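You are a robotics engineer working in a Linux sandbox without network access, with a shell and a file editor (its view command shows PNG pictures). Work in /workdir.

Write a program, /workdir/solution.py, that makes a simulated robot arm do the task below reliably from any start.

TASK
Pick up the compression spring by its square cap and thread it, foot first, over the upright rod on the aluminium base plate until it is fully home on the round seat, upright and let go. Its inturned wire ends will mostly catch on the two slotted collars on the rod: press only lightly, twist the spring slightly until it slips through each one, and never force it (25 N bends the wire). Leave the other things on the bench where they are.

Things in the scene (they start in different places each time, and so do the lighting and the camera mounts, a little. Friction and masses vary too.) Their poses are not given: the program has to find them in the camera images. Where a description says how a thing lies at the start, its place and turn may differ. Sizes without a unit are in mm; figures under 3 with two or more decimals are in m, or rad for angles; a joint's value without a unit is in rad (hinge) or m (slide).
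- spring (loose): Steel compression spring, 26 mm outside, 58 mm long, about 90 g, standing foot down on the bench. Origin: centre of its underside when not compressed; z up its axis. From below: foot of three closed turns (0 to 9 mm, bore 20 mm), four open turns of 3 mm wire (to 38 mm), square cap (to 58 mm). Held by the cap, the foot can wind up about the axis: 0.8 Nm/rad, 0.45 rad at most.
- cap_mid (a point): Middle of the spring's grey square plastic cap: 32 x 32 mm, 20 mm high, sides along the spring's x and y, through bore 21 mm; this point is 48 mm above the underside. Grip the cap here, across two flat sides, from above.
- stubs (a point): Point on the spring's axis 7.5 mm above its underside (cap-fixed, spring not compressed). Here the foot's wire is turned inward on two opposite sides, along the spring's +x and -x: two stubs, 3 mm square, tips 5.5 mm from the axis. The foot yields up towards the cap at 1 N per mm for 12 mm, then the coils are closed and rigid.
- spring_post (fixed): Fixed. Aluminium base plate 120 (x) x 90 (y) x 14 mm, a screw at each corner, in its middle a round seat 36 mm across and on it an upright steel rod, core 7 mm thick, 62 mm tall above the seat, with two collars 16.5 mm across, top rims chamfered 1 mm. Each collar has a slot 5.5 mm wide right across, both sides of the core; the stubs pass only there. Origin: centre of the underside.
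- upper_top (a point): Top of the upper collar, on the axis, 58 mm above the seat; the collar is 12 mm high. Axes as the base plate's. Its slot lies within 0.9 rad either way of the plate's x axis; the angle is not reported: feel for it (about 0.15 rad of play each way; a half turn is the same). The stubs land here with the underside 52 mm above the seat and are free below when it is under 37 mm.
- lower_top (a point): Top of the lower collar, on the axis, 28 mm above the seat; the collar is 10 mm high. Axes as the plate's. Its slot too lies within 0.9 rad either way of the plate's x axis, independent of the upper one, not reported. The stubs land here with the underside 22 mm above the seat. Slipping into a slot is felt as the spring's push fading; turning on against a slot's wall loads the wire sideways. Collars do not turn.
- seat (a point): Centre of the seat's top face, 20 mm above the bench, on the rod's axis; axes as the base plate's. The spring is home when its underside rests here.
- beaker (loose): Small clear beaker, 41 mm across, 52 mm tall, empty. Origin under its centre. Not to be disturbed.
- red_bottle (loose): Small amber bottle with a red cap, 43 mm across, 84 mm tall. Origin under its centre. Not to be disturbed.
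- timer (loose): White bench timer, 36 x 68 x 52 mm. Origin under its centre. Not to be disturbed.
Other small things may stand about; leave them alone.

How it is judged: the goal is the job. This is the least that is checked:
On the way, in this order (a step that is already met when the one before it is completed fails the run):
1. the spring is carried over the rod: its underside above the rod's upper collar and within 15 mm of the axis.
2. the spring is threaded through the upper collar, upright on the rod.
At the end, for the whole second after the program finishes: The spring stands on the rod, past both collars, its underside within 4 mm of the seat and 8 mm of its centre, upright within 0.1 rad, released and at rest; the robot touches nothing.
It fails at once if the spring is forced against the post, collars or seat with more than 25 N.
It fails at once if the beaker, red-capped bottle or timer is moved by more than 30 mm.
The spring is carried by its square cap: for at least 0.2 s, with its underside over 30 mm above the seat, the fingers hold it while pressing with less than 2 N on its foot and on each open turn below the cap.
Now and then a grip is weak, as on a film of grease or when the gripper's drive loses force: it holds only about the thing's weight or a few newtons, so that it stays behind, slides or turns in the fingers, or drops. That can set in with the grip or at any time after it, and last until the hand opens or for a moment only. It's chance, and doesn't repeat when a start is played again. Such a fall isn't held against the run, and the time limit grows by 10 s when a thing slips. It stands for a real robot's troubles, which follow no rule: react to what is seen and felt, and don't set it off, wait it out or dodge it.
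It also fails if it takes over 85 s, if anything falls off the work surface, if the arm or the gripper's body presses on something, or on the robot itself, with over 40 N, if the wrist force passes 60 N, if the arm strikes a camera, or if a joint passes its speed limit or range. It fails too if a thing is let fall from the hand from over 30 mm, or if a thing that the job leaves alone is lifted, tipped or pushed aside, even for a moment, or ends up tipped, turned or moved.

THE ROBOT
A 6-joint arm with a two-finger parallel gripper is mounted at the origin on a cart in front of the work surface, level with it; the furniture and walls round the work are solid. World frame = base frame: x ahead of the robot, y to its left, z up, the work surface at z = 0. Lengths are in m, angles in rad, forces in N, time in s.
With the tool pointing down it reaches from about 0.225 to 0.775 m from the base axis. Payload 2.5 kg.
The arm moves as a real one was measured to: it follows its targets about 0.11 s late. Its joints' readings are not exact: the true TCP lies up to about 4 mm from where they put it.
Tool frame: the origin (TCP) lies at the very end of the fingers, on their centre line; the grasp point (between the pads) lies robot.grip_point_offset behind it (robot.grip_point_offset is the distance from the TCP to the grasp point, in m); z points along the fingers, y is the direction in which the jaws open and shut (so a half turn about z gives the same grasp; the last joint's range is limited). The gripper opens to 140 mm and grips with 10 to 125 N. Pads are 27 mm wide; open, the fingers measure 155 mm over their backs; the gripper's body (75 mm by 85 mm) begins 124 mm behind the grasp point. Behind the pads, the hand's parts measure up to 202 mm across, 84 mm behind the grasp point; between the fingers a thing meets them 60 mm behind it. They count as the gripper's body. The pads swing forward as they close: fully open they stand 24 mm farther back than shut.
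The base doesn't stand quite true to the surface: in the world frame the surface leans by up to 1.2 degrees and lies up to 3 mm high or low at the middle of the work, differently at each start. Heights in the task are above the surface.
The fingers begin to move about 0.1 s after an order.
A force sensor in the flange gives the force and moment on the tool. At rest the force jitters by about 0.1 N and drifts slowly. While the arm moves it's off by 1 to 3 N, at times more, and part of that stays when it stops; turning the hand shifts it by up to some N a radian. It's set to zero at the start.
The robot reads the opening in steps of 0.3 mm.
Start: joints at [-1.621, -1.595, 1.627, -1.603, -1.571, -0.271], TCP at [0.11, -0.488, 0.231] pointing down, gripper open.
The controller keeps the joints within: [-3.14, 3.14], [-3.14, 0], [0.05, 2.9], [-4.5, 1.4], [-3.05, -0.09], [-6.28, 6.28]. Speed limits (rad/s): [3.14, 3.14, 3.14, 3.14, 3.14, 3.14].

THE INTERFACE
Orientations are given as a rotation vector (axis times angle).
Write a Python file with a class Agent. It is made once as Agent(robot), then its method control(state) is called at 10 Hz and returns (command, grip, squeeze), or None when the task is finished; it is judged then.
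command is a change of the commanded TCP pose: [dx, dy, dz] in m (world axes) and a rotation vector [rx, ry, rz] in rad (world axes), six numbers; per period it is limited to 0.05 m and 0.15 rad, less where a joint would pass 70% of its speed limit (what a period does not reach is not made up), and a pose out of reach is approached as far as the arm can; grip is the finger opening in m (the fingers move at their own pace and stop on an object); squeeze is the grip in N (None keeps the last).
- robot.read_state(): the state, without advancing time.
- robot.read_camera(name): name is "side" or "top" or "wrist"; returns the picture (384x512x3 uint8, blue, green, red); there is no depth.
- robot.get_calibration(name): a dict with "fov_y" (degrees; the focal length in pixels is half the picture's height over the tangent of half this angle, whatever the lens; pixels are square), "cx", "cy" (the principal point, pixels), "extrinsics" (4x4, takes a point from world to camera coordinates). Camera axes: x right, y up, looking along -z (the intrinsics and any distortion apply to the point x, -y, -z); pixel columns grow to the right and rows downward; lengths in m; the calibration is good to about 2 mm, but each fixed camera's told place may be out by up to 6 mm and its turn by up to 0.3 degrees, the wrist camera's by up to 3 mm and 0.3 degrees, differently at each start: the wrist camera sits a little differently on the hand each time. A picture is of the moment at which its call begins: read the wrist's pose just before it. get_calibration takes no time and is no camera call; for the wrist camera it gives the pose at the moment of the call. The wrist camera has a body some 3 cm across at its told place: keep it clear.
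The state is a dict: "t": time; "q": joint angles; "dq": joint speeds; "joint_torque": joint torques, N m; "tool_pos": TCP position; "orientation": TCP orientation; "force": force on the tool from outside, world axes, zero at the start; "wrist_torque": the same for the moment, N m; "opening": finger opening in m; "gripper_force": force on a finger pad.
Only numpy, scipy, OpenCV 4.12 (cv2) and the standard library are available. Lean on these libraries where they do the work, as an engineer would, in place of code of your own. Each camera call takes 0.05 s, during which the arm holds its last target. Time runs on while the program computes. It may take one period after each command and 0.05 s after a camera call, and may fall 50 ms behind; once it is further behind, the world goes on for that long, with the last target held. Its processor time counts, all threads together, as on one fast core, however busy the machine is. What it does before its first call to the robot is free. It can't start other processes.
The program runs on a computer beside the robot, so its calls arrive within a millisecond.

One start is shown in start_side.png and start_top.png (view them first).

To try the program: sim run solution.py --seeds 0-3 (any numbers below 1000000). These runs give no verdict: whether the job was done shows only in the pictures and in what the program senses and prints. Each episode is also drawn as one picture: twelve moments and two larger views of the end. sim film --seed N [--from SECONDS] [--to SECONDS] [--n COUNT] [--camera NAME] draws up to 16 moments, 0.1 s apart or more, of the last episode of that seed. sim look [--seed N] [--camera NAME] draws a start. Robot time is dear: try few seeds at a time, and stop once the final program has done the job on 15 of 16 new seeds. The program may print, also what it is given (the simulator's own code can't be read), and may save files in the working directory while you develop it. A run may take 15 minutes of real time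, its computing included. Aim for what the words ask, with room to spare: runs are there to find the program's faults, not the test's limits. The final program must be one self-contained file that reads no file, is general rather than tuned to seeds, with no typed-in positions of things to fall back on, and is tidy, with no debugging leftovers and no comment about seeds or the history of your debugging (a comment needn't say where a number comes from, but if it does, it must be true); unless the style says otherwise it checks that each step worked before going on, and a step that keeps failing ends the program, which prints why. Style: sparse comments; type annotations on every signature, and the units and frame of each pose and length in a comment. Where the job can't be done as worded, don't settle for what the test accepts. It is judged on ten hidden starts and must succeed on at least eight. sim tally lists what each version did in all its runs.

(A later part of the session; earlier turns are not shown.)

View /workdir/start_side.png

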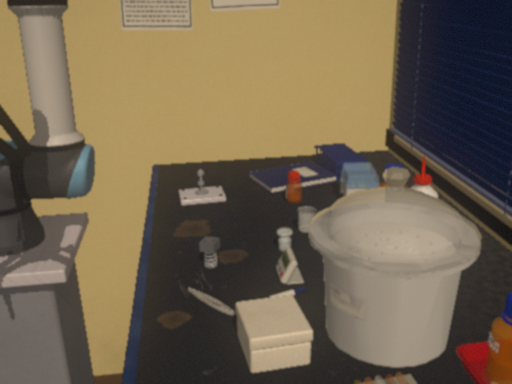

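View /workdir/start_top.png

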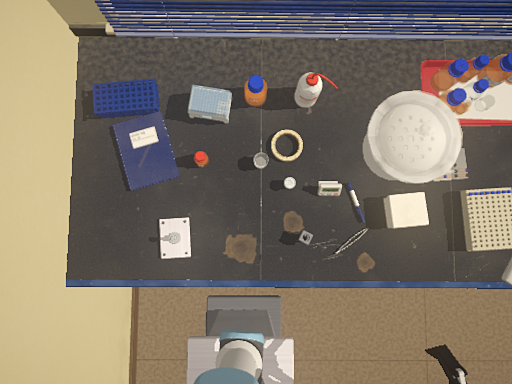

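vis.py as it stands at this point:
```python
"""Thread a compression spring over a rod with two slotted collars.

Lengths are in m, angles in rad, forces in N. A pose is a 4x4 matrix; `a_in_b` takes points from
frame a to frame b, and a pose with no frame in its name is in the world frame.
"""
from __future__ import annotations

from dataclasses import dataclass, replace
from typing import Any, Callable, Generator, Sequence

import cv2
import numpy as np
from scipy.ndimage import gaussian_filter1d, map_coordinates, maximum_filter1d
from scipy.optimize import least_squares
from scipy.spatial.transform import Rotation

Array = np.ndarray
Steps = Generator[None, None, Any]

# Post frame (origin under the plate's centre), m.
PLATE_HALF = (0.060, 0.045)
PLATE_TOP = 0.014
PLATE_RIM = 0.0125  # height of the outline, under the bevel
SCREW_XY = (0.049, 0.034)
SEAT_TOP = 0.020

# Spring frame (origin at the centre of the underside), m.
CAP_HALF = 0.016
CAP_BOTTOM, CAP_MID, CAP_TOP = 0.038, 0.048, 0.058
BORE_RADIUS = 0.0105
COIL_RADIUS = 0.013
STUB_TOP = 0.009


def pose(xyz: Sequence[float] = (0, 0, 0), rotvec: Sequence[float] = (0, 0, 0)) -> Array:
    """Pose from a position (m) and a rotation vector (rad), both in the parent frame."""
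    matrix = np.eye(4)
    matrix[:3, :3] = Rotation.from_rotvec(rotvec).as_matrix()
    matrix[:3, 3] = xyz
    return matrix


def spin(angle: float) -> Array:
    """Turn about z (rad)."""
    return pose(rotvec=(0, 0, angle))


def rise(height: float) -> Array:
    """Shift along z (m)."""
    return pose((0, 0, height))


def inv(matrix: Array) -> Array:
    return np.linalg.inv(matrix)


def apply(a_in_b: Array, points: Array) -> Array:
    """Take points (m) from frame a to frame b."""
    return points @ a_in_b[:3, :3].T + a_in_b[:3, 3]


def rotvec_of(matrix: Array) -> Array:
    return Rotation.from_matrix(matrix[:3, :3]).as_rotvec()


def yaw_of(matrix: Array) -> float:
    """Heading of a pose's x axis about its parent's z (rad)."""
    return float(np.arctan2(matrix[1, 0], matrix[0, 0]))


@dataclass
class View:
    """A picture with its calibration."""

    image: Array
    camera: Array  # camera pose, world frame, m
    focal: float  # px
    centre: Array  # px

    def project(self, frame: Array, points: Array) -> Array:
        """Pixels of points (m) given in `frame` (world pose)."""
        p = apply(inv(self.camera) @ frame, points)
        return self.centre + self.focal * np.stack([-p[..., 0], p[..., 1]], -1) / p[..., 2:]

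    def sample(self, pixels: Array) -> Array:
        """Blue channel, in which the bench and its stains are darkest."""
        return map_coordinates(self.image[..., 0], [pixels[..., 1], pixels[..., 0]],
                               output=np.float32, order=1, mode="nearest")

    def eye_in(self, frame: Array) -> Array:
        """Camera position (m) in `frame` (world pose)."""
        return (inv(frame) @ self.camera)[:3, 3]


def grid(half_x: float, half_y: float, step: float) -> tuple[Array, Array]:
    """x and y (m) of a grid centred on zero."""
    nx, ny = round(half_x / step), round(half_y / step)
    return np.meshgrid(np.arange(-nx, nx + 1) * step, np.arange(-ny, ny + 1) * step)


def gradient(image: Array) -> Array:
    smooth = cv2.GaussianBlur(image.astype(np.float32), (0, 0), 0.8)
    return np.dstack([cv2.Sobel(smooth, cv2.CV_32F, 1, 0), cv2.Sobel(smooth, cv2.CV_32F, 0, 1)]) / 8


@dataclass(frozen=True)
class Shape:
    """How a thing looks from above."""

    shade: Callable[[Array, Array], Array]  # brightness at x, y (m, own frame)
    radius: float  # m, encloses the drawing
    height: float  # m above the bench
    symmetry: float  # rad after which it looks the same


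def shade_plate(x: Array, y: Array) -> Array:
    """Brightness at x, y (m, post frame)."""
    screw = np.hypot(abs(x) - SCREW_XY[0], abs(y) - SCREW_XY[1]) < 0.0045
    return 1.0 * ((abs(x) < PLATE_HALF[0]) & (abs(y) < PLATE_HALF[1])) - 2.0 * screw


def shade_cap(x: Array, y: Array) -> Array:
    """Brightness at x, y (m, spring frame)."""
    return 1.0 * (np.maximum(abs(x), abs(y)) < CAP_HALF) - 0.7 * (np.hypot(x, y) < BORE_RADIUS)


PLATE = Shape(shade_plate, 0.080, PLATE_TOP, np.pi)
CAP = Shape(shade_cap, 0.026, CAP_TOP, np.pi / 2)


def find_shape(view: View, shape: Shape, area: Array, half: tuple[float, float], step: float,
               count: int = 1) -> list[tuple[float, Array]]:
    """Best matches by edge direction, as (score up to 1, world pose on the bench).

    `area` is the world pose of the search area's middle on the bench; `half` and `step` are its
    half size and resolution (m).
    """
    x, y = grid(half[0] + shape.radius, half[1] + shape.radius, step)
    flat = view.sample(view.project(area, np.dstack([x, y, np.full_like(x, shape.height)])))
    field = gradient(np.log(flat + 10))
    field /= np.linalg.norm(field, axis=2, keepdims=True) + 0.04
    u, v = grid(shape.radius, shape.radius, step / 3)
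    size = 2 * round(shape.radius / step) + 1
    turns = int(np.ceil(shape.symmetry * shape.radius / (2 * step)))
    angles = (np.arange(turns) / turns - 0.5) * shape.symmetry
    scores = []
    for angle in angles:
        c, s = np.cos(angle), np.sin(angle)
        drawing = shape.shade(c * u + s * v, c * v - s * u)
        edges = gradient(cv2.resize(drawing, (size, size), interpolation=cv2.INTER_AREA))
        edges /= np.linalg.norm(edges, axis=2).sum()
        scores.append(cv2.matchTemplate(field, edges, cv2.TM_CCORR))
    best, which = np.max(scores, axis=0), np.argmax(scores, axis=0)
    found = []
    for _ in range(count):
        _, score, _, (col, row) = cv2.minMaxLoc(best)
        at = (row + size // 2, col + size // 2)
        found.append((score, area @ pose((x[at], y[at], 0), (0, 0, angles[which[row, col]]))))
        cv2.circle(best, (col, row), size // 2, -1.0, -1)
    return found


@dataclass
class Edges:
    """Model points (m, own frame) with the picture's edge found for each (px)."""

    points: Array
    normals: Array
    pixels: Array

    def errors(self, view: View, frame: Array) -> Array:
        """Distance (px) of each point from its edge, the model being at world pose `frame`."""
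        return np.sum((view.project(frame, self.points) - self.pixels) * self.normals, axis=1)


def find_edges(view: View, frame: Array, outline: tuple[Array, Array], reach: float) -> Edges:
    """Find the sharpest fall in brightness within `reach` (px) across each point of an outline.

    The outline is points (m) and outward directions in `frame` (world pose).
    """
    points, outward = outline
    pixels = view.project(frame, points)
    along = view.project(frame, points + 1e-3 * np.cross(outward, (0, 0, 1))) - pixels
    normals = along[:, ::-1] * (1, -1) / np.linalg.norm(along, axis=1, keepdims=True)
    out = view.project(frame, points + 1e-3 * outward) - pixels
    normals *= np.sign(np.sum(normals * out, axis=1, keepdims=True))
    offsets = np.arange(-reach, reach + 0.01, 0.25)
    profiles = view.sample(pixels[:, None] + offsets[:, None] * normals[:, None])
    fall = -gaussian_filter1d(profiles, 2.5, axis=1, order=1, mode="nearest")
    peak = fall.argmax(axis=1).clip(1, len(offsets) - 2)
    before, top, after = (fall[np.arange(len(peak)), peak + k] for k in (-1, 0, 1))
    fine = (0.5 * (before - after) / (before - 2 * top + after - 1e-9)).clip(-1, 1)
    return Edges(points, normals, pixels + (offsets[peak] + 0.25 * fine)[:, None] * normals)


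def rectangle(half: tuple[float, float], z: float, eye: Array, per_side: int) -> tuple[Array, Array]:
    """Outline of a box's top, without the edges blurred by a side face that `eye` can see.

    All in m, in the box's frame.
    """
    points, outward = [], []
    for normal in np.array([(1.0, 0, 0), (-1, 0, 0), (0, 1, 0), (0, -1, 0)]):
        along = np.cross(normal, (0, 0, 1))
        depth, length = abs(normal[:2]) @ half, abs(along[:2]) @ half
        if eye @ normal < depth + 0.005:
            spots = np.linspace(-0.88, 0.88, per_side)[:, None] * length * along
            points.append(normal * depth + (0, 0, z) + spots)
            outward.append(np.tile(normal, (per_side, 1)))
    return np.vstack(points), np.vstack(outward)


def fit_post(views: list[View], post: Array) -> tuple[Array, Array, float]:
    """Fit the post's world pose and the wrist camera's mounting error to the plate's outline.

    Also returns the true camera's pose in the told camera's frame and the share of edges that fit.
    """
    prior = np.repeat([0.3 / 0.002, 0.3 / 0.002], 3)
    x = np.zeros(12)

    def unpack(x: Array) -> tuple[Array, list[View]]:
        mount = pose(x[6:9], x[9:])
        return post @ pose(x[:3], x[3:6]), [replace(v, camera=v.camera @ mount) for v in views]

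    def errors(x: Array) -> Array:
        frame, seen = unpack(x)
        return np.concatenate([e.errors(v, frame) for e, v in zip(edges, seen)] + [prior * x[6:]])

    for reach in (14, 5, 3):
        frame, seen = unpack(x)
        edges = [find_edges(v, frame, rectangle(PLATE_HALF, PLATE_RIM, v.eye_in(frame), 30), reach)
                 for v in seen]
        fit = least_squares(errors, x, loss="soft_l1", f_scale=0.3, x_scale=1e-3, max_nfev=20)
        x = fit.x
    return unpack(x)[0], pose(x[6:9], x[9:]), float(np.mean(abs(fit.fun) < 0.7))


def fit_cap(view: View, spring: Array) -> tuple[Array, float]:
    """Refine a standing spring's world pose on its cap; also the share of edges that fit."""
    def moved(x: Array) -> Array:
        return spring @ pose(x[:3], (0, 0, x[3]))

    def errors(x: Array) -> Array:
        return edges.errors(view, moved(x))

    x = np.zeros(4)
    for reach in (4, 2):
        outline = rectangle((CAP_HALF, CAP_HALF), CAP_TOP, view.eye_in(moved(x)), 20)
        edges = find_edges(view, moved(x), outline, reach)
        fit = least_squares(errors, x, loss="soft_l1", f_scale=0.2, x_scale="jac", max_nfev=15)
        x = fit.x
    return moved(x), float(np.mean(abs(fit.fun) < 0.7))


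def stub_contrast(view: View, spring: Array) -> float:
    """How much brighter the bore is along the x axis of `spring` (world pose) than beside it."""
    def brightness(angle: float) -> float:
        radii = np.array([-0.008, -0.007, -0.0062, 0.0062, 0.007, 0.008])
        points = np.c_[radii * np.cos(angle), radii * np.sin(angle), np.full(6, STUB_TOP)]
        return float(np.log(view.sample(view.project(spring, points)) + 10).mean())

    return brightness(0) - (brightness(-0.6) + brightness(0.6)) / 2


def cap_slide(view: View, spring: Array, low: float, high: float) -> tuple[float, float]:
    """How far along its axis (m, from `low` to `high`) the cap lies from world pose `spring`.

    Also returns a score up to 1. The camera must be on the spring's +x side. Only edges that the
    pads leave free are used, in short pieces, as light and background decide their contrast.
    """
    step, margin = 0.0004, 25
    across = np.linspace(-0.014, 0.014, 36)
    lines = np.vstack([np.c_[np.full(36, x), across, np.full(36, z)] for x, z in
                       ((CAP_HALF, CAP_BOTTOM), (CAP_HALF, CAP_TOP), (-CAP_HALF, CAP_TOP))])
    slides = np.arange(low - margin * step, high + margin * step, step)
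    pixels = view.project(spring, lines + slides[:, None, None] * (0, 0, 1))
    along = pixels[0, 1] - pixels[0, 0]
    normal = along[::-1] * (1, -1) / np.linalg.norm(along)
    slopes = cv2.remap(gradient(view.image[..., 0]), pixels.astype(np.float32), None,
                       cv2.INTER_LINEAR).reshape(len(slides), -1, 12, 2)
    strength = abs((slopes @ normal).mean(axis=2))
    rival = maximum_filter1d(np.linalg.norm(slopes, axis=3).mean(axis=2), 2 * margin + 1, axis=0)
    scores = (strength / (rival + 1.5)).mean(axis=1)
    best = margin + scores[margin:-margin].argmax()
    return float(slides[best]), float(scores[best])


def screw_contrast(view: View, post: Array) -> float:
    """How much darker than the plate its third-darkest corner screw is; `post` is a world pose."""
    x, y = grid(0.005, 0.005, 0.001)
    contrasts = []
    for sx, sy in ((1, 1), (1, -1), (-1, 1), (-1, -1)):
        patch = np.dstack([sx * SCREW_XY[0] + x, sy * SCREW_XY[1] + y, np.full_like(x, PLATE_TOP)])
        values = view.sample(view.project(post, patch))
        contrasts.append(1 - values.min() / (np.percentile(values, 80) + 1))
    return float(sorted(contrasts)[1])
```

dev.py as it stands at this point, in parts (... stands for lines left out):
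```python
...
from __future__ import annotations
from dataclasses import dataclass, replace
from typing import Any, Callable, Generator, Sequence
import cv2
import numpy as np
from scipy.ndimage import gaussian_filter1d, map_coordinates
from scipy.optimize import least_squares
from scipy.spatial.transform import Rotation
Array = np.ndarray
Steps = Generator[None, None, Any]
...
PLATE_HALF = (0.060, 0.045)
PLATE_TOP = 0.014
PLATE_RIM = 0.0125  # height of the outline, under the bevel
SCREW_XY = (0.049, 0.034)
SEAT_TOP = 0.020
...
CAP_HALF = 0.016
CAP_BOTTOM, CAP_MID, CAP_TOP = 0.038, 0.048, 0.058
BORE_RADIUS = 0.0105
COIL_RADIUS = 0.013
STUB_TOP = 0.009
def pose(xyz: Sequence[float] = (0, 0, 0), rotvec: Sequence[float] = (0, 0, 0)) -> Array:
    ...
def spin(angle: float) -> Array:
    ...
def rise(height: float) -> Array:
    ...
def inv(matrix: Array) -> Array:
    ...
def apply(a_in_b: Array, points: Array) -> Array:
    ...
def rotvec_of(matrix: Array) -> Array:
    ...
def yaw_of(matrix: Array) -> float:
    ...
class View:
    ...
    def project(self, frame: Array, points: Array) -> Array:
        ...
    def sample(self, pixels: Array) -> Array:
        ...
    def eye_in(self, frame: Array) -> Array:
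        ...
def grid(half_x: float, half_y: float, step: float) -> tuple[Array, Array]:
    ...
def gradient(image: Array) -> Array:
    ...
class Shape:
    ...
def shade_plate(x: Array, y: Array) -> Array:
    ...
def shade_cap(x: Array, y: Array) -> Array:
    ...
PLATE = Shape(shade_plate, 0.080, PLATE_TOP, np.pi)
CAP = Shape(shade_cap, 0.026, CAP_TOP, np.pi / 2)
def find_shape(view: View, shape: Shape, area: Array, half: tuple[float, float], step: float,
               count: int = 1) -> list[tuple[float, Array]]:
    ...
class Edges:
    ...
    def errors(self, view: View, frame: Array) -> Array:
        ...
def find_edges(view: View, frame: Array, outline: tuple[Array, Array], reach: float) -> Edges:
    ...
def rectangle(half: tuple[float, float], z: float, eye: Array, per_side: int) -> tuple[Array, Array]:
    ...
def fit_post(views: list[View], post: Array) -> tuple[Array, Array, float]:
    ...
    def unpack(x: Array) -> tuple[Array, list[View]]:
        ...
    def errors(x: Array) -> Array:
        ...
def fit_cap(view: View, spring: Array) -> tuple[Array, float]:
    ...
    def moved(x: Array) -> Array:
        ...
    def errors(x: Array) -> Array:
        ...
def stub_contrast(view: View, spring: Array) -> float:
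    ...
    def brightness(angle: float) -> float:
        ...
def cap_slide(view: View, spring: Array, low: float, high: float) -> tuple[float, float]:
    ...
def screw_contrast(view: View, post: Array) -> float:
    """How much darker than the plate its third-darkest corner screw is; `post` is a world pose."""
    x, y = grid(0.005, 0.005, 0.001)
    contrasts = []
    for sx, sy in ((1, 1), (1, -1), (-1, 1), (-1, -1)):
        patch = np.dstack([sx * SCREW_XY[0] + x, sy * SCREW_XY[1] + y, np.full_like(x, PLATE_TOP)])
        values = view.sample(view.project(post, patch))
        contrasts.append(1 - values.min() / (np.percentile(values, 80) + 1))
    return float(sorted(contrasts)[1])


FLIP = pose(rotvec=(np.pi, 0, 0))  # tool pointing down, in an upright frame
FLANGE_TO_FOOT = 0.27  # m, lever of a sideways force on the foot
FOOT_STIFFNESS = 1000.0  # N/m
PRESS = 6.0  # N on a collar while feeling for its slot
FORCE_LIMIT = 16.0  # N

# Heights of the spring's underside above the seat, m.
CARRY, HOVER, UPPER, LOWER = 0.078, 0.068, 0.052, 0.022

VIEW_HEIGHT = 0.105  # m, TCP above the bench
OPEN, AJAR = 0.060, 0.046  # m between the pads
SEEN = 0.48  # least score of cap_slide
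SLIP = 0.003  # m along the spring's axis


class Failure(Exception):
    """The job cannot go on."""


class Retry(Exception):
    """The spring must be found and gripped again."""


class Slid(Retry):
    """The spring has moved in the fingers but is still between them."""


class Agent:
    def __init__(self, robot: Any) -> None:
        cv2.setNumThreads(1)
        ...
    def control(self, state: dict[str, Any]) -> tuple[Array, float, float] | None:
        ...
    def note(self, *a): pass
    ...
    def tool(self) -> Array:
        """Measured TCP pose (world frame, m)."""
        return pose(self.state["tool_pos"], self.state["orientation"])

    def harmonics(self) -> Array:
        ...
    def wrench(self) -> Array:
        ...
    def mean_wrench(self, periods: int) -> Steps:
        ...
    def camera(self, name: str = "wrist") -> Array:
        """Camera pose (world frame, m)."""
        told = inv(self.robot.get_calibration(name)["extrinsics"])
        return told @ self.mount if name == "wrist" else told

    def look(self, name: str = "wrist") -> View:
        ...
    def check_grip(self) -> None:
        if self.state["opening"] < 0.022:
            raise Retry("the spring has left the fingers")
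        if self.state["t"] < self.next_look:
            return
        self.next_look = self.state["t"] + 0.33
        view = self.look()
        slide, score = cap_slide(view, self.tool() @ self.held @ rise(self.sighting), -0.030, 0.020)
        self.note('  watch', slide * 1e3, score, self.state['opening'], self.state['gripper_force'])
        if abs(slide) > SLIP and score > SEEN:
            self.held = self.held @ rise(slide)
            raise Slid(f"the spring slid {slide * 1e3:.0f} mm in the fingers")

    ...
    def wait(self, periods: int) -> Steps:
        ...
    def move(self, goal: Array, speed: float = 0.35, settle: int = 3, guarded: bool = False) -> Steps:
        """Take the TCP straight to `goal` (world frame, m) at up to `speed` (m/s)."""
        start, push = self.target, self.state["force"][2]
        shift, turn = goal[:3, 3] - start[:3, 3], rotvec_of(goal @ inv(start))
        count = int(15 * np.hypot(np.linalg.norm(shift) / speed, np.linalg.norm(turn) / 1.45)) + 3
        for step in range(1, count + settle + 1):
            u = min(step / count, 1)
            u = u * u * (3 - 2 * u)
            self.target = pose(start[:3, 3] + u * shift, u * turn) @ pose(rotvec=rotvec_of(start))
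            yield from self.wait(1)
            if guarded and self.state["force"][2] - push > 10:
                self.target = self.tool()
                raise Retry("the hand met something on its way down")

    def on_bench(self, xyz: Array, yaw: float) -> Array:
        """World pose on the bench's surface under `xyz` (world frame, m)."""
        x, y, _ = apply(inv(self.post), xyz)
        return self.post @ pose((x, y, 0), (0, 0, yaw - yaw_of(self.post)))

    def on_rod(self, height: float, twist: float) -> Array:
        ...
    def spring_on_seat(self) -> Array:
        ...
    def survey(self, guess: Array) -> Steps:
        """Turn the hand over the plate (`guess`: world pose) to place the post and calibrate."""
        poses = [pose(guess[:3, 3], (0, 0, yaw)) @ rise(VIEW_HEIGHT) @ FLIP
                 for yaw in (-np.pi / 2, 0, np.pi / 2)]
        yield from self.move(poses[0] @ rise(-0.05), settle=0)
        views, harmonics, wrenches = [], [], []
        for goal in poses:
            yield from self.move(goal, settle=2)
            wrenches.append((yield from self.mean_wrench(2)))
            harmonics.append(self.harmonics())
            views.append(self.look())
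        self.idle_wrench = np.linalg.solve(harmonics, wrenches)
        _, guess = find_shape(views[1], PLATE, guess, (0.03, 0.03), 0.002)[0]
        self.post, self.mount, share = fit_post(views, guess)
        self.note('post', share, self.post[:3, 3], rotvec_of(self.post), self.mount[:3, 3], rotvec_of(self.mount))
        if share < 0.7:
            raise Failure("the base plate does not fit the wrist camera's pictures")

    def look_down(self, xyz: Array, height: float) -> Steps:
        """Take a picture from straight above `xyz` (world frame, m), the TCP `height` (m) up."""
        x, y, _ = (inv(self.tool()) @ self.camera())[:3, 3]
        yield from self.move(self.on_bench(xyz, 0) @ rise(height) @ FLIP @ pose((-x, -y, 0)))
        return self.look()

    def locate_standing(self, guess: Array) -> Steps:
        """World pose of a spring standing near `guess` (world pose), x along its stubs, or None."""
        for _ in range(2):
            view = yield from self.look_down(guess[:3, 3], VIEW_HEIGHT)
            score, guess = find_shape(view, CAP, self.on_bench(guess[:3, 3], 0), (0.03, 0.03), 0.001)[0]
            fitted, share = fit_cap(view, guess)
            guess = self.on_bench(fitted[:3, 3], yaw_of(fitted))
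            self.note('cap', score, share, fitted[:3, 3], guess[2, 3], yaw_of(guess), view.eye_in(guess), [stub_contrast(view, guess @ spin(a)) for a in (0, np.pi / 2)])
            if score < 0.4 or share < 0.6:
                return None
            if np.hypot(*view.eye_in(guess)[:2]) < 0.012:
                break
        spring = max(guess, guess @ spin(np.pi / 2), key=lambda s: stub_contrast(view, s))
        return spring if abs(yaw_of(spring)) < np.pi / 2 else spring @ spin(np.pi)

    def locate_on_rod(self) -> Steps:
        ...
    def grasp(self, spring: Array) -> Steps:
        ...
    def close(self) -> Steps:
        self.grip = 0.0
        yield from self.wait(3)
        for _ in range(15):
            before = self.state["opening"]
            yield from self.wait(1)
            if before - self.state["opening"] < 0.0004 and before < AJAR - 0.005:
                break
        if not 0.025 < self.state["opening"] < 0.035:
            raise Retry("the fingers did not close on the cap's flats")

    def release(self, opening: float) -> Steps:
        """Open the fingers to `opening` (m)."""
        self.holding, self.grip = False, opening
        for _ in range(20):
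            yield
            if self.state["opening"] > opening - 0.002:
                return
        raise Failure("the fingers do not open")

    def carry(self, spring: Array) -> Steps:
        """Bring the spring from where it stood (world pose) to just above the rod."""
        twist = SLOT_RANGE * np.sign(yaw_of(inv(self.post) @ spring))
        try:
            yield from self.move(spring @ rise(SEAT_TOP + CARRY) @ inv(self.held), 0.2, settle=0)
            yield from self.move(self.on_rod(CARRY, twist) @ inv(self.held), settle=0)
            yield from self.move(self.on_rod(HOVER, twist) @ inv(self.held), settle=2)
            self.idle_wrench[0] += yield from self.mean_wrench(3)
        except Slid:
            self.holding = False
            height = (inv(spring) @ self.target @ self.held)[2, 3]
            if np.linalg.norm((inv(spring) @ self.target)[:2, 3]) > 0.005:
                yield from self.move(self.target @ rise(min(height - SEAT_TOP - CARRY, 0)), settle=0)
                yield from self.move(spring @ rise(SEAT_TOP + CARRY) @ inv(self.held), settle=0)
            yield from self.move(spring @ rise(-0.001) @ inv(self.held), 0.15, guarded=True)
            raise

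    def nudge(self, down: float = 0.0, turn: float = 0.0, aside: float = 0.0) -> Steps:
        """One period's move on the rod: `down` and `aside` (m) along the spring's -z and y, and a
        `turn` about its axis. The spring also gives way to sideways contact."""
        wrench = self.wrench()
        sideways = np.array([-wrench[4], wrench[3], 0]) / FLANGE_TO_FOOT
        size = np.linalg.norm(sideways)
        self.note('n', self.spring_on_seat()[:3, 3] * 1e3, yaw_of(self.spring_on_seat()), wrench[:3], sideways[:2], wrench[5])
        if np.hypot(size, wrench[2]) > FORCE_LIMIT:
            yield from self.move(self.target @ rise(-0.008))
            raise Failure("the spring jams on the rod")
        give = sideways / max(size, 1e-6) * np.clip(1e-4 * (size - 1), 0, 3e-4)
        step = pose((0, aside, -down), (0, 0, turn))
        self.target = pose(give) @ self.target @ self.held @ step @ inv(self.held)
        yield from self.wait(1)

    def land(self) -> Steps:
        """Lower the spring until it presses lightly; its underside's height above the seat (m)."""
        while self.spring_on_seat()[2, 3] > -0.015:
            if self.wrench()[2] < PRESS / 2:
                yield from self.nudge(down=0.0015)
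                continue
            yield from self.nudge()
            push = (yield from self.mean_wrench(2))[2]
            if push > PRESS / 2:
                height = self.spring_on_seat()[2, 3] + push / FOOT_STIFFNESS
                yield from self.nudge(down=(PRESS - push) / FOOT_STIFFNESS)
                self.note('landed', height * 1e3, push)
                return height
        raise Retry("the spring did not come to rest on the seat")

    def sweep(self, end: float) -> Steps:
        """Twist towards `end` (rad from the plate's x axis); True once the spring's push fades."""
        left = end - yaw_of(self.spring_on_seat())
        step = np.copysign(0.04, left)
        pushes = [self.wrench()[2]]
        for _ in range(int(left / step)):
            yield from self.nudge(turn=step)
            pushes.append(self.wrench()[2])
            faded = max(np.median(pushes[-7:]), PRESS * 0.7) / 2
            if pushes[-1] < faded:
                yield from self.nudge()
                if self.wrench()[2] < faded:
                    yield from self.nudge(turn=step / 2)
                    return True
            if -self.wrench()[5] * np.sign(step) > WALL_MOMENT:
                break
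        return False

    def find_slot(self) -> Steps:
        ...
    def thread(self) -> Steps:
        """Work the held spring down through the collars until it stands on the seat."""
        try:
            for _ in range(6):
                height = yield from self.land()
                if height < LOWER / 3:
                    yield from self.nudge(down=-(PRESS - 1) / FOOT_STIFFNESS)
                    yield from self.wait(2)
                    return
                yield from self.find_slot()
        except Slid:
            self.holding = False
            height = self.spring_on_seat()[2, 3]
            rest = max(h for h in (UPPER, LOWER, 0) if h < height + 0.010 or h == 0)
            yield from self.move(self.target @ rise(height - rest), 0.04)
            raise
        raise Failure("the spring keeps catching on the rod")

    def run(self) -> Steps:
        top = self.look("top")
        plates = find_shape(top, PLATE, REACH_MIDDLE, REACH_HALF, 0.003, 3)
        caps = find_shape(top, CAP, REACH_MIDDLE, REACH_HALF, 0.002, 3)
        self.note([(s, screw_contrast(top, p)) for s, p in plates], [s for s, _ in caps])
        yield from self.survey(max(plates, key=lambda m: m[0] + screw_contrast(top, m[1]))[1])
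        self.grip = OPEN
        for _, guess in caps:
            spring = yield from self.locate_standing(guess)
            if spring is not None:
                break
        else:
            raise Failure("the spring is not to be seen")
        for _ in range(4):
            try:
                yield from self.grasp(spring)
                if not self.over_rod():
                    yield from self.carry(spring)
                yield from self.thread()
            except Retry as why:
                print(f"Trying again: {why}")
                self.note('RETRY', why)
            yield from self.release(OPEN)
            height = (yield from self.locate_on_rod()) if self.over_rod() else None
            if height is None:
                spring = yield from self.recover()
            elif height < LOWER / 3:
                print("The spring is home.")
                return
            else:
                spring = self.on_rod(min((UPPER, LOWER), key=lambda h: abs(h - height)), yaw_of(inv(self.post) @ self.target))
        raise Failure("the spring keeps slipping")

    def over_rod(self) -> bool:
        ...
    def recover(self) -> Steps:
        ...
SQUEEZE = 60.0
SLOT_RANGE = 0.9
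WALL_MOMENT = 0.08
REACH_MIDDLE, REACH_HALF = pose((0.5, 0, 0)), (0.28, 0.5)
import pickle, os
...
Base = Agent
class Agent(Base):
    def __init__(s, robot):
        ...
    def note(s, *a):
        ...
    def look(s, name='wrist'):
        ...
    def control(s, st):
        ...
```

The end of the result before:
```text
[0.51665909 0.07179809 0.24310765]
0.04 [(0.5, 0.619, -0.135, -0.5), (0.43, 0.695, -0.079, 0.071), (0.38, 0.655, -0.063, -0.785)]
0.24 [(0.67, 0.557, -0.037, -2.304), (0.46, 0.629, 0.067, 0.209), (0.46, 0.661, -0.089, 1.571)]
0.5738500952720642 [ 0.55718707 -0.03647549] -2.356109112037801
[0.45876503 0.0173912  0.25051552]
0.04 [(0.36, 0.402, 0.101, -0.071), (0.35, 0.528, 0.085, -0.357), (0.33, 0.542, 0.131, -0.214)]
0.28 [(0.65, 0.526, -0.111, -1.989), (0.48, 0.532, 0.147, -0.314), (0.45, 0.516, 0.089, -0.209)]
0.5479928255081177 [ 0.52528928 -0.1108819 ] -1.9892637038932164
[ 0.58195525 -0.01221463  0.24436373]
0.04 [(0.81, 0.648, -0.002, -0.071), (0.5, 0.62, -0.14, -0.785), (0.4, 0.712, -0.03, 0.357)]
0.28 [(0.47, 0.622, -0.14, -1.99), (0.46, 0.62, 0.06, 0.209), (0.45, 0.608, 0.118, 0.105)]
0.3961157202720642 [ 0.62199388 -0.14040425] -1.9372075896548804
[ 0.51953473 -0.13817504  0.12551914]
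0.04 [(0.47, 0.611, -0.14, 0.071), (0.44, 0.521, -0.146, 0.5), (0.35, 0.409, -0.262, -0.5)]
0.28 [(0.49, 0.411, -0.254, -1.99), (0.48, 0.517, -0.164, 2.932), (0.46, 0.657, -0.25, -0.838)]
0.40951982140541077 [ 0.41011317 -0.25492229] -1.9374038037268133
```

```bash
cd /workdir; python3 - <<'E'
s=open('vis.py').read()
def rep(a,b):
    global s
    assert a in s,a
    s=s.replace(a,b)
rep('''SEAT_TOP = 0.020
''','''SEAT_TOP = 0.020
SLOT_RANGE = 0.9  # rad either way of the plate's x axis
''')
rep('''STUB_TOP = 0.009
''','''STUB_TOP = 0.009
FOOT_STIFFNESS = 1000.0  # N/m

# A lying spring's frame is on the bench under its middle, x towards the cap.
LYING_SLOPE = (CAP_HALF - COIL_RADIUS) / CAP_BOTTOM  # rad
LYING_CAP = (CAP_MID - CAP_TOP / 2, 0.0, 0.017)  # the cap's middle, m

# Heights of the spring's underside above the seat, m.
CARRY, HOVER, UPPER, LOWER = 0.078, 0.068, 0.052, 0.022

VIEW_HEIGHT, SEARCH_HEIGHT = 0.105, 0.25  # TCP above the bench, m
OPEN, AJAR = 0.060, 0.046  # between the pads, m
SQUEEZE = 60.0  # N
PRESS = 6.0  # N on a collar while feeling for its slot
FORCE_LIMIT = 16.0  # N
WALL_MOMENT = 0.08  # N m about the rod: the stubs are against a slot's wall
FLANGE_TO_FOOT = 0.27  # m, lever of a sideways force on the foot
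LEAN = 0.7  # rad of the hand from upright when it takes a lying spring
SEEN = 0.58  # least score of cap_slide
SLIP = 0.004  # m along the spring's axis
''')
rep('''def inv(''','''def pitch(angle: float) -> Array:
    """Turn about y (rad)."""
    return pose(rotvec=(0, angle, 0))


def inv(''')
rep('''@dataclass
class View:''','''FLIP = pose(rotvec=(np.pi, 0, 0))  # the tool pointing down, in an upright frame


@dataclass
class View:''')
rep('''PLATE = Shape(''','''def shade_lying(x: Array, y: Array) -> Array:
    """Brightness at x, y (m, lying spring's frame)."""
    width = np.where(x > CAP_BOTTOM - CAP_TOP / 2, CAP_HALF, COIL_RADIUS)
    return 1.0 * ((abs(x) < CAP_TOP / 2) & (abs(y) < width))


PLATE = Shape(''')
rep('''np.pi / 2)


def find_shape''','''np.pi / 2)
LYING = Shape(shade_lying, 0.038, 0.022, 2 * np.pi)


def find_shape''')
rep('''    x, y = grid(half[0] + shape.radius, half[1] + shape.radius, step)
    flat = view.sample(view.project(area, np.dstack([x, y, np.full_like(x, shape.height)])))
    field = gradient(np.log(flat + 10))''','''    x, y = grid(half[0] + shape.radius, half[1] + shape.radius, step)
    field = gradient(np.log(view.patch(area, x, y, shape.height) + 10))''')
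rep('''    def eye_in(''','''    def patch(self, frame: Array, x: Array, y: Array, z: float) -> Array:
        """Brightness on a level grid (m) in `frame` (world pose)."""
        return self.sample(self.project(frame, np.dstack([x, y, np.full_like(x, z)])))

    def eye_in(''')
rep('''        patch = np.dstack([sx * SCREW_XY[0] + x, sy * SCREW_XY[1] + y, np.full_like(x, PLATE_TOP)])
        values = view.sample(view.project(post, patch))
''','''        values = view.patch(post, sx * SCREW_XY[0] + x, sy * SCREW_XY[1] + y, PLATE_TOP)
''')
s=s.rstrip()+'''


def coil_contrast(view: View, lying: Array) -> float:
    """How much more striped the coils' end of a lying spring (world pose) is than the cap's."""
    def stripes(centre: float) -> float:
        x, y = grid(0.007, 0.006, 0.0005)
        patch = np.log(view.patch(lying, x + centre, y, 2 * COIL_RADIUS) + 10)
        return float(abs(np.diff(patch, axis=1)).mean())

    return stripes(-0.005) - stripes(LYING_CAP[0])


def clearest_spot(view: View, area: Array, half: tuple[float, float]) -> Array:
    """World position (m) farthest from anything on the bench, within `half` (m) of pose `area`."""
    step, margin = 0.003, 40
    x, y = grid(half[0] + margin * step, half[1] + margin * step, step)
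    bench = cv2.medianBlur(view.patch(area, x, y, 0.0).astype(np.uint8), 3)
    bare = abs(np.log((bench + 10.0) / (np.median(bench) + 10))) < 0.35
    inner = np.s_[margin:-margin, margin:-margin]
    best = cv2.distanceTransform(bare.astype(np.uint8), cv2.DIST_L2, 3)[inner].argmax()
    return apply(area, np.array([x[inner].flat[best], y[inner].flat[best], 0]))
'''
open('vis2.py','w').write(s)
E
cat > ctl2.py <<'E'


class Failure(Exception):
    """The job cannot go on."""


class Retry(Exception):
    """The spring must be found and gripped again."""


class Slid(Retry):
    """The spring has moved in the fingers but is still between them."""

    def __init__(self, up: float) -> None:
        """`up` is how far (m) it went along its axis."""
        super().__init__(f"the spring slid {up * 1e3:+.0f} mm in the fingers")
        self.up = up


class Agent:
    """Each generator method sets `target` and `grip`, and yields once per control period."""

    def __init__(self, robot: Any) -> None:
        cv2.setNumThreads(1)
        self.robot = robot
        self.state = robot.read_state()
        self.commanded = self.target = self.tool()  # TCP, world frame, m
        self.grip = self.state["opening"]  # m
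        self.mount = np.eye(4)  # true wrist camera in its told frame, m
        self.post = np.eye(4)  # world frame, m
        self.clear_spot = np.zeros(3)  # world frame, m
        self.held = np.eye(4)  # spring in the tool frame, m
        self.sighting = 0.0  # m along its axis that the camera saw the spring off, once gripped
        self.holding = False
        self.next_look = np.inf  # s
        self.idle_wrench = np.zeros((3, 6))  # sensor's offset, by harmonic of the hand's yaw
        self.steps = self.run()

    def control(self, state: dict[str, Any]) -> tuple[Array, float, float] | None:
        self.state = state
        try:
            next(self.steps)
        except StopIteration:
            return None
        except Failure as why:
            print(f"Giving up: {why}.")
            return None
        command = np.r_[self.target[:3, 3] - self.commanded[:3, 3],
                        rotvec_of(self.target @ inv(self.commanded))]
        self.commanded = self.target
        return command, self.grip, SQUEEZE

    # Frames

    def tool(self) -> Array:
        """Measured TCP pose (world frame, m)."""
        return pose(self.state["tool_pos"], self.state["orientation"])

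    def camera(self, name: str = "wrist") -> Array:
        """Camera pose (world frame, m)."""
        told = inv(self.robot.get_calibration(name)["extrinsics"])
        return told @ self.mount if name == "wrist" else told

    def on_bench(self, xyz: Array, yaw: float) -> Array:
        """World pose on the bench's surface under `xyz` (world frame, m)."""
        x, y, _ = apply(inv(self.post), xyz)
        return self.post @ pose((x, y, 0), (0, 0, yaw - yaw_of(self.post)))

    def on_rod(self, height: float, twist: float) -> Array:
        """World pose on the rod, `height` (m) above the seat and `twist` from the plate's x."""
        return self.post @ rise(SEAT_TOP + height) @ spin(twist)

    def height(self) -> float:
        """Of the held spring's underside above the seat, were it not compressed (m)."""
        return float((inv(self.post) @ self.target @ self.held)[2, 3]) - SEAT_TOP

    def twist(self) -> float:
        """Of the hand, and so of the stubs, from the plate's x axis (rad)."""
        return yaw_of(inv(self.post) @ self.target)

    def over_rod(self) -> bool:
        return bool(np.hypot(*(inv(self.post) @ self.target)[:2, 3]) < 0.015)

    # Sensing

    def harmonics(self) -> Array:
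        yaw = yaw_of(self.tool())
        return np.array([1, np.cos(yaw), np.sin(yaw)])

    def wrench(self) -> Array:
        """Contact force (N) and moment (N m) on the downward tool, world axes."""
        reading = np.r_[self.state["force"], self.state["wrist_torque"]]
        return reading - self.harmonics() @ self.idle_wrench

    def mean_wrench(self, periods: int) -> Steps:
        readings = []
        for _ in range(periods):
            yield from self.wait(1)
            readings.append(self.wrench())
        return np.mean(readings, axis=0)

    def look(self, name: str = "wrist") -> View:
        self.state = self.robot.read_state()
        told, camera = self.robot.get_calibration(name), self.camera(name)
        image = self.robot.read_camera(name)
        focal = image.shape[0] / 2 / np.tan(np.radians(told["fov_y"]) / 2)
        return View(image, camera, focal, np.array([told["cx"], told["cy"]]))

    def check_grip(self) -> None:
        if self.state["opening"] < 0.022:
            raise Retry("the spring has left the fingers")
        if self.state["t"] < self.next_look:
            return
        self.next_look = self.state["t"] + 0.33
        view = self.look()
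        expected = self.tool() @ self.held @ rise(self.sighting)
        slide, score = cap_slide(view, expected, -0.028, 0.020)
        self.note('  watch', slide * 1e3, score, self.state['opening'], self.state['gripper_force'])
        if abs(slide) > SLIP and score > SEEN:
            if score > cap_slide(view, expected, -SLIP / 2, SLIP / 2)[1] + 0.15:
                self.held = self.held @ rise(slide)
                raise Slid(slide)

    # Moving

    def wait(self, periods: int) -> Steps:
        for _ in range(periods):
            yield
            if self.holding:
                self.check_grip()

    def move(self, goal: Array, speed: float = 0.35, settle: int = 3,
             guard: float = np.inf) -> Steps:
        """Take the TCP straight to `goal` (world frame, m) at up to `speed` (m/s).

        Stops and returns False if it is pushed up with more than `guard` (N).
        """
        start, idle = self.target, self.state["force"][2]
        shift, turn = goal[:3, 3] - start[:3, 3], rotvec_of(goal @ inv(start))
        count = int(15 * np.hypot(np.linalg.norm(shift) / speed, np.linalg.norm(turn) / 1.45)) + 3
        for step in range(1, count + settle + 1):
            u = min(step / count, 1)
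            u = u * u * (3 - 2 * u)
            self.target = pose(start[:3, 3] + u * shift, u * turn) @ pose(rotvec=rotvec_of(start))
            yield from self.wait(1)
            if self.state["force"][2] - idle > guard:
                self.target = rise(0.002) @ self.tool()
                yield from self.wait(2)
                return False
        if settle > 2 and np.linalg.norm(self.state["tool_pos"] - goal[:3, 3]) > 0.005:
            raise Failure("the arm cannot reach its goal")
        return True

    def reach_down(self, goal: Array) -> Steps:
        """Take the open hand over `goal` (TCP, world frame, m), then down to it."""
        yield from self.move(rise(self.target[2, 3] - goal[2, 3]) @ goal, settle=0)
        if not (yield from self.move(goal, 0.12, guard=10)):
            raise Retry("the hand met something on its way down")

    def close(self) -> Steps:
        self.grip = 0.0
        for _ in range(20):
            before = self.state["opening"]
            yield
            if before < AJAR - 0.005 and before - self.state["opening"] < 0.0004:
                break
        if not 0.025 < self.state["opening"] < 0.035:
            raise Retry("the fingers did not close on the cap's flats")
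        self.holding, self.next_look = True, np.inf

    def release(self, opening: float = OPEN) -> Steps:
        """Open the fingers to `opening` (m)."""
        self.holding, self.grip = False, opening
        for _ in range(20):
            yield
            if self.state["opening"] > opening - 0.002:
                return
        raise Failure("the fingers do not open")

    # Finding things

    def survey(self, guess: Array) -> Steps:
        """Turn the hand over the plate (`guess`: world pose), to place the post and to learn the
        camera's mount and the force sensor's offset."""
        goals = [pose(guess[:3, 3], (0, 0, yaw)) @ rise(VIEW_HEIGHT) @ FLIP
                 for yaw in (-np.pi / 2, 0, np.pi / 2)]
        yield from self.move(rise(0.05) @ goals[0], settle=0)
        views, harmonics, wrenches = [], [], []
        for goal in goals:
            yield from self.move(goal, settle=2)
            wrenches.append((yield from self.mean_wrench(2)))
            harmonics.append(self.harmonics())
            views.append(self.look())
        self.idle_wrench = np.linalg.solve(harmonics, wrenches)
        _, guess = find_shape(views[1], PLATE, guess, (0.03, 0.03), 0.002)[0]
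        self.post, self.mount, share = fit_post(views, guess)
        self.note('post', share, self.post[:3, 3], rotvec_of(self.post), self.mount[:3, 3], rotvec_of(self.mount))
        if share < 0.7:
            raise Failure("the base plate does not fit the wrist camera's pictures")

    def look_down(self, xyz: Array, height: float = VIEW_HEIGHT) -> Steps:
        """Take a picture from straight above `xyz` (world frame, m), the TCP `height` (m) up."""
        x, y, _ = (inv(self.tool()) @ self.camera())[:3, 3]
        yield from self.move(self.on_bench(xyz, 0) @ rise(height) @ FLIP @ pose((-x, -y, 0)))
        return self.look()

    def locate_standing(self, guess: Array) -> Steps:
        """World pose of a spring standing near `guess` (world pose), x along its stubs, or None."""
        for _ in range(2):
            view = yield from self.look_down(guess[:3, 3])
            area = self.on_bench(guess[:3, 3], 0)
            score, guess = find_shape(view, CAP, area, (0.03, 0.03), 0.001)[0]
            self.note('cap score', score)
            if score < 0.45:
                return None
            fitted = fit_cap(view, guess)
            guess = self.on_bench(fitted[:3, 3], yaw_of(fitted))
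            if np.hypot(*view.eye_in(guess)[:2]) < 0.012:
                break
        self.note('cap', fitted[:3, 3], guess[2, 3], yaw_of(guess), view.eye_in(guess), [stub_contrast(view, guess @ spin(a)) for a in (0, np.pi / 2)])
        spring = max(guess, guess @ spin(np.pi / 2), key=lambda s: stub_contrast(view, s))
        return spring if abs(yaw_of(spring)) < np.pi / 2 else spring @ spin(np.pi)

    def locate_lying(self, guess: Array) -> Steps:
        """World pose of a spring lying near `guess` (world pose), or None."""
        view = yield from self.look_down(guess[:3, 3])
        score, lying = find_shape(view, LYING, self.on_bench(guess[:3, 3], 0), (0.03, 0.03), 0.001)[0]
        lying = max(lying, lying @ spin(np.pi), key=lambda s: coil_contrast(view, s))
        self.note('lying', score, coil_contrast(view, lying), lying[:3, 3], yaw_of(lying))
        return lying if score > 0.3 and coil_contrast(view, lying) > 0.02 else None

    def locate_on_rod(self) -> Steps:
        """Rise and look: the landing (m above the seat) on which the spring rests, or None."""
        yield from self.move(self.on_rod(VIEW_HEIGHT, self.twist()) @ FLIP, 0.2)
        height, score = cap_slide(self.look(), self.on_rod(0, self.twist()), -0.010, UPPER + 0.010)
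        self.note('on rod', height, score)
        return nearest_landing(height) if score > SEEN else None

    def search(self) -> Steps:
        """Look for the spring on the bench under the hand, stand it up if it has fallen over, and
        return its world pose."""
        here = self.target[:3, 3]
        yield from self.move(rise(max(VIEW_HEIGHT - here[2], 0)) @ self.target, settle=0)
        view = yield from self.look_down(here, SEARCH_HEIGHT)
        matches = [(score, guess, shape) for shape in (CAP, LYING) for score, guess in
                   find_shape(view, shape, self.on_bench(here, 0), (0.13, 0.22), 0.002, 2)]
        self.note('search', [(round(m[0], 2), m[1][:2, 3], m[2] is CAP) for m in matches])
        for _, guess, shape in sorted(matches, key=lambda match: -match[0]):
            if shape is CAP:
                spring = yield from self.locate_standing(guess)
                if spring is not None:
                    return spring
            else:
                lying = yield from self.locate_lying(guess)
                if lying is not None:
                    return (yield from self.stand_up(lying))
        raise Failure("the dropped spring is not to be seen on the open bench")

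    # A fallen spring

    def take_lying(self, lying: Array, lean: float) -> Steps:
        """Grip the cap of a lying spring (world pose), the hand leaning `lean` to the cap's end."""
        tip_height = 0.007 + 0.0135 * np.sin(lean)  # m, keeps the pads' corners off the bench
        along = LYING_CAP[0] - 0.002 - (LYING_CAP[2] - tip_height) * np.tan(lean)
        goal = lying @ pose((along, 0, tip_height)) @ pitch(lean) @ FLIP
        goal = min(goal, goal @ spin(np.pi), key=lambda g: abs(yaw_of(g)))
        yield from self.reach_down(goal)
        yield from self.close()
        spring = lying @ pose(LYING_CAP) @ pitch(np.pi / 2 - LYING_SLOPE) @ rise(-CAP_MID)
        self.held = inv(goal) @ spring

    def set_down(self, goal: Array, lift: float) -> Steps:
        """Move what is held `lift` (m) above the bench to `goal` (TCP, world frame, m); let go."""
        yield from self.move(rise(lift) @ self.target, 0.25, settle=0)
        yield from self.move(rise(lift) @ goal, settle=0)
        yield from self.move(rise(0.012) @ goal, 0.25, settle=2, guard=8)
        yield from self.move(goal, 0.03, guard=5)
        yield from self.release()
        yield from self.move(rise(VIEW_HEIGHT - goal[2, 3]) @ self.target, 0.25, settle=0)

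    def stand_up(self, lying: Array) -> Steps:
        """Stand a lying spring (world pose) up at the clear spot, and return its world pose.

        It is first laid there across the arm's reach, the one way in which the hand has room to
        lean to both sides.
        """
        across = np.arctan2(self.clear_spot[1], self.clear_spot[0]) + np.pi / 2
        laid = min((self.on_bench(self.clear_spot, across - turn) for turn in (0, np.pi)),
                   key=lambda p: abs(yaw_of(inv(lying) @ p)))
        yield from self.take_lying(lying, 0.0)
        yield from self.set_down(laid @ inv(lying) @ self.target, 0.095)
        lying = yield from self.locate_lying(laid)
        if lying is None:
            raise Retry("the spring is not where it was laid")
        yield from self.take_lying(lying, LEAN)
        yield from self.set_down(lying @ inv(self.held), 0.030)
        spring = yield from self.locate_standing(lying)
        if spring is None:
            raise Retry("the spring did not stay standing")
        return spring

    # The job

    def grasp(self, spring: Array) -> Steps:
        """Grip the cap of an upright spring (world pose), the jaws across its y axis."""
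        goal = spring @ rise(CAP_MID - self.robot.grip_point_offset) @ FLIP
        yield from self.reach_down(goal)
        yield from self.close()
        self.held = inv(goal) @ spring
        self.sighting, score = cap_slide(self.look(), spring, -0.010, 0.010)
        self.note('grasp', self.sighting * 1e3, score, self.state['opening'], self.state['gripper_force'])
        self.next_look = self.state["t"]

    def carry(self, spring: Array) -> Steps:
        """Bring the spring from where it stood (world pose) to just above the rod.

        If it slides on the way it is put back, as it may no longer hang true.
        """
        twist = np.copysign(SLOT_RANGE, self.twist())
        lifted = spring @ rise(SEAT_TOP + CARRY)
        try:
            yield from self.move(lifted @ inv(self.held), 0.2, settle=0)
            yield from self.move(self.on_rod(CARRY, twist) @ inv(self.held), settle=0)
            yield from self.move(self.on_rod(HOVER, twist) @ inv(self.held), settle=2)
            self.idle_wrench[0] += yield from self.mean_wrench(3)
        except Slid:
            self.next_look = np.inf
            if np.hypot(*(inv(spring) @ self.target)[:2, 3]) > 0.005:
                yield from self.move(rise(CARRY - self.height()) @ self.target, settle=0)
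                yield from self.move(lifted @ inv(self.held), settle=0)
            yield from self.move(spring @ rise(-0.001) @ inv(self.held), 0.15, guard=8)
            raise

    def nudge(self, down: float = 0.0, turn: float = 0.0, aside: float = 0.0) -> Steps:
        """One period's move on the rod: `down` and `aside` (m) along the spring's -z and y, and a
        `turn` about its axis. The hand also gives way to sideways contact."""
        wrench = self.wrench()
        sideways = np.array([-wrench[4], wrench[3], 0]) / FLANGE_TO_FOOT
        size = np.linalg.norm(sideways)
        self.note('n', [round(self.height() * 1e3, 1)], self.twist(), wrench[:3], sideways[:2], wrench[5])
        if np.hypot(size, wrench[2]) > FORCE_LIMIT:
            self.next_look = np.inf
            yield from self.move(rise(0.008) @ self.target)
            raise Failure("the spring jams on the rod")
        give = sideways / max(size, 1e-6) * np.clip(1e-4 * (size - 1), 0, 3e-4)
        step = pose((0, aside, -down), (0, 0, turn))
        self.target = pose(give) @ self.target @ self.held @ step @ inv(self.held)
        yield from self.wait(1)

    def land(self) -> Steps:
        """Lower the spring until it presses lightly; returns the landing (m above the seat)."""
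        while self.height() > -0.015:
            if self.wrench()[2] < PRESS / 2:
                yield from self.nudge(down=0.0015)
                continue
            yield from self.nudge()
            push = (yield from self.mean_wrench(2))[2]
            if push > PRESS / 2:
                landing = nearest_landing(self.height() + push / FOOT_STIFFNESS)
                self.note('landed', self.height() * 1e3 + push, push)
                yield from self.nudge(down=(PRESS - push) / FOOT_STIFFNESS)
                return landing
        raise Retry("the spring did not come to rest on the seat")

    def sweep(self, end: float) -> Steps:
        """Twist towards `end` (rad from the plate's x axis); True once the spring's push fades."""
        left = end - self.twist()
        step = np.copysign(0.04, left)
        pushes = [self.wrench()[2]]
        for _ in range(int(left / step)):
            yield from self.nudge(turn=step)
            pushes.append(self.wrench()[2])
            faded = max(np.median(pushes[-7:]), 0.7 * PRESS) / 2
            if pushes[-1] < faded:
                yield from self.nudge()
                if self.wrench()[2] < faded:
                    yield from self.nudge(turn=step / 2)
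                    return True
            if -self.wrench()[5] * np.sign(step) > WALL_MOMENT:
                break
        return False

    def find_slot(self) -> Steps:
        """Sweep both ways; then a little off centre to each side; last, a full half turn."""
        side, end = np.copysign(1, self.twist()), SLOT_RANGE + 0.05
        for goal, aside in ((end, 0), (-end, 0), (end, 0.0008), (-end, -0.0016),
                            (np.pi - end, 0.0008)):
            yield from self.nudge(aside=aside)
            if (yield from self.sweep(side * goal)):
                return
        raise Failure("no slot is to be felt in the collar")

    def thread(self) -> Steps:
        """Work the held spring down through the collars until it stands on the seat."""
        for _ in range(10):
            try:
                if (yield from self.land()) == 0:
                    yield from self.nudge(down=(1 - PRESS) / FOOT_STIFFNESS)
                    yield from self.wait(2)
                    return
                yield from self.find_slot()
            except Slid as slid:
                print(f"On the rod, {slid}.")
                self.note('SLID', slid)
                if slid.up > 0:
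                    # Pushed up, so it is resting on something and can be gripped afresh.
                    landing = nearest_landing(self.height())
                    if landing == 0:
                        return
                    self.next_look = np.inf
                    yield from self.move(self.on_rod(landing, self.twist()) @ inv(self.held), settle=1)
                    yield from self.release(AJAR)
                    yield from self.grasp(self.on_rod(landing, self.twist()))
        raise Failure("the spring keeps catching on the rod")

    def find_scene(self) -> Steps:
        """Place the post, and return the standing spring's world pose."""
        top = self.look("top")
        front, reach = pose((0.5, 0, 0)), (0.28, 0.5)  # the arm's reach, world frame, m
        plates = find_shape(top, PLATE, front, reach, 0.003, 3)
        caps = find_shape(top, CAP, front, reach, 0.002, 3)
        self.clear_spot = clearest_spot(top, front, (0.08, 0.13))
        self.note([(s, screw_contrast(top, p)) for s, p in plates], [s for s, _ in caps], self.clear_spot)
        yield from self.survey(max(plates, key=lambda m: m[0] + screw_contrast(top, m[1]))[1])
        self.grip = OPEN
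        for _, guess in caps:
            spring = yield from self.locate_standing(guess)
            if spring is not None:
                return spring
        raise Failure("the spring is not to be seen")

    def run(self) -> Steps:
        spring = yield from self.find_scene()
        for _ in range(5):
            try:
                if spring is None:
                    spring = yield from self.search()
                yield from self.grasp(spring)
                if not self.over_rod():
                    yield from self.carry(spring)
                yield from self.thread()
            except Retry as why:
                print(f"Trying again: {why}.")
                self.note('RETRY', why)
            yield from self.release()
            landing = (yield from self.locate_on_rod()) if self.over_rod() else None
            if landing == 0:
                print("The spring is home.")
                return
            spring = None if landing is None else self.on_rod(landing, self.twist())
        raise Failure("the spring keeps getting away")
E
python3 - <<'E'
s=open('vis2.py').read()
def rep(a,b):
    global s
    assert a in s,a
    s=s.replace(a,b)
rep('''-> tuple[Array, float]:
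    """Refine a standing spring's world pose on its cap; also the share of edges that fit."""''','''-> Array:
    """Refine a standing spring's world pose on the outline of its cap."""''')
rep('''        fit = least_squares(errors, x, loss="soft_l1", f_scale=0.2, x_scale="jac", max_nfev=15)
        x = fit.x
    return moved(x), float(np.mean(abs(fit.fun) < 0.7))''','''        x = least_squares(errors, x, loss="soft_l1", f_scale=0.2, x_scale="jac", max_nfev=15).x
    return moved(x)''')
rep('BORE_RADIUS = 0.0105','BORE_RADIUS = 0.0105')
s+='''

def nearest_landing(height: float) -> float:
    """Collar or seat nearest to a height of the underside; both in m above the seat."""
    return min((UPPER, LOWER, 0.0), key=lambda landing: abs(landing - height))
'''
open('src.py','w').write(s+open('ctl2.py').read())
E
cat > build.sh <<'E'
grep -v 'self\.note(' src.py > solution.py
cat src.py tail.py > dev.py
E
sh build.sh; (cat dev.py inj_drop.py; echo DELAY=0.5) > dev_drop.py; sim run dev_drop.py --seeds 21-22; grep -hv ' n \[\|watch' d/run1[67].txt
```

```text
seed 21: ran (60.98 s, 1.32 s of it while the program computed)
  peaks (forces smoothed over 0.04 s; joint_speed as a share of its limit): {'wrist_N': 7.05, 'joint_speed': 0.49}
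  printed:
    Trying again: the spring has left the fingers.
    The spring is home.
    log 16
seed 22: ran (70.18 s, 1.18 s of it while the program computed)
  peaks (forces smoothed over 0.04 s; joint_speed as a share of its limit): {'wrist_N': 5.09, 'joint_speed': 0.53}
  printed:
    Trying again: the spring has left the fingers.
    The spring is home.
    log 17
seed 21 drawn, picture: /workdir/pics/film_20_21.png
seed 22 drawn, picture: /workdir/pics/film_20_22.png
2 run
0.0 [(0.6718007326126099, 0.5043646097183228), (0.3999709486961365, 0.024942398071289062), (0.37388020753860474, 0.0176582932472229)] [0.8018922805786133, 0.49233269691467285, 0.4692876935005188] [ 0.452 -0.024  0.   ]
9.6 post 1.000 [ 0.4964  0.1279 -0.0019] [-0.0155  0.0244 -0.2836] [-0.0007 -0.0015 -0.0003] [0.0002 0.001  0.0001]
12.3 cap score 0.703
12.3 cap [ 0.56   -0.126   0.0062] -0.001 -0.391 [0.0034 0.0079 0.3283] [0.8074567317962646, -0.03497576713562012]
14.9 grasp 0.400 0.786 0.030 61.605
17.1 RETRY the spring has left the fingers
19.4 search [(0.38, array([0.4561, 0.1029]), True), (0.35, array([0.4701, 0.1489]), True), (0.66, array([ 0.5262, -0.1111]), False), (0.46, array([0.5321, 0.1469]), False)]
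20.9 lying 0.584 0.113 [ 0.5262 -0.1101  0.0002] -1.989
31.9 lying 0.558 0.189 [ 0.452  -0.024   0.0011] -1.623
43.5 cap score 0.784
43.5 cap [ 0.4521 -0.0214  0.0049] 0.001 -0.039 [ 0.0001 -0.0025  0.3284] [0.8681678771972656, 0.0018960237503051758]
45.9 grasp 0.400 0.723 0.030 61.584
53.8 landed 22.598 5.600
57.8 landed 1.320 5.730
59.6 on rod 0.002 0.929
0.0 [(0.6477580666542053, 0.6377418637275696), (0.41194605827331543, 0.020217299461364746), (0.27760282158851624, 0.29922419786453247)] [0.8177423477172852, 0.5098785758018494, 0.48047786951065063] [0.428 0.078 0.   ]
9.7 post 0.996 [ 0.5962  0.0933 -0.0083] [-0.0055  0.0156  0.1134] [-0.001   0.0002  0.    ] [-0.0002 -0.0002 -0.0001]
12.3 cap score 0.741
12.3 cap [ 0.4841 -0.0273  0.0006] -0.006 0.657 [-0.0005 -0.0005  0.3283] [0.8049051761627197, -0.012544870376586914]
15.2 grasp 2.400 0.775 0.030 60.622
17.5 RETRY the spring has left the fingers
18.5 on rod 0.009 0.447
20.6 search [(0.43, array([0.5562, 0.1133]), True), (0.37, array([ 0.6562, -0.0627]), True), (0.68, array([ 0.5602, -0.0367]), False), (0.49, array([0.5642, 0.1193]), False)]
22.3 lying 0.641 0.236 [ 0.5602 -0.0347 -0.0069] -2.461
33.9 lying 0.529 0.127 [ 0.4289  0.079  -0.0056] -1.414
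45.1 cap score 0.739
45.1 cap [0.4285 0.0837 0.0008] -0.006 0.171 [-0.0003 -0.0047  0.3283] [0.9236230850219727, -0.009442806243896484]
47.6 grasp 1.200 0.775 0.030 60.630
53.2 landed 53.978 3.978
61.1 landed 23.120 5.142
66.9 landed 1.944 5.825
68.8 on rod 0.002 0.911
```

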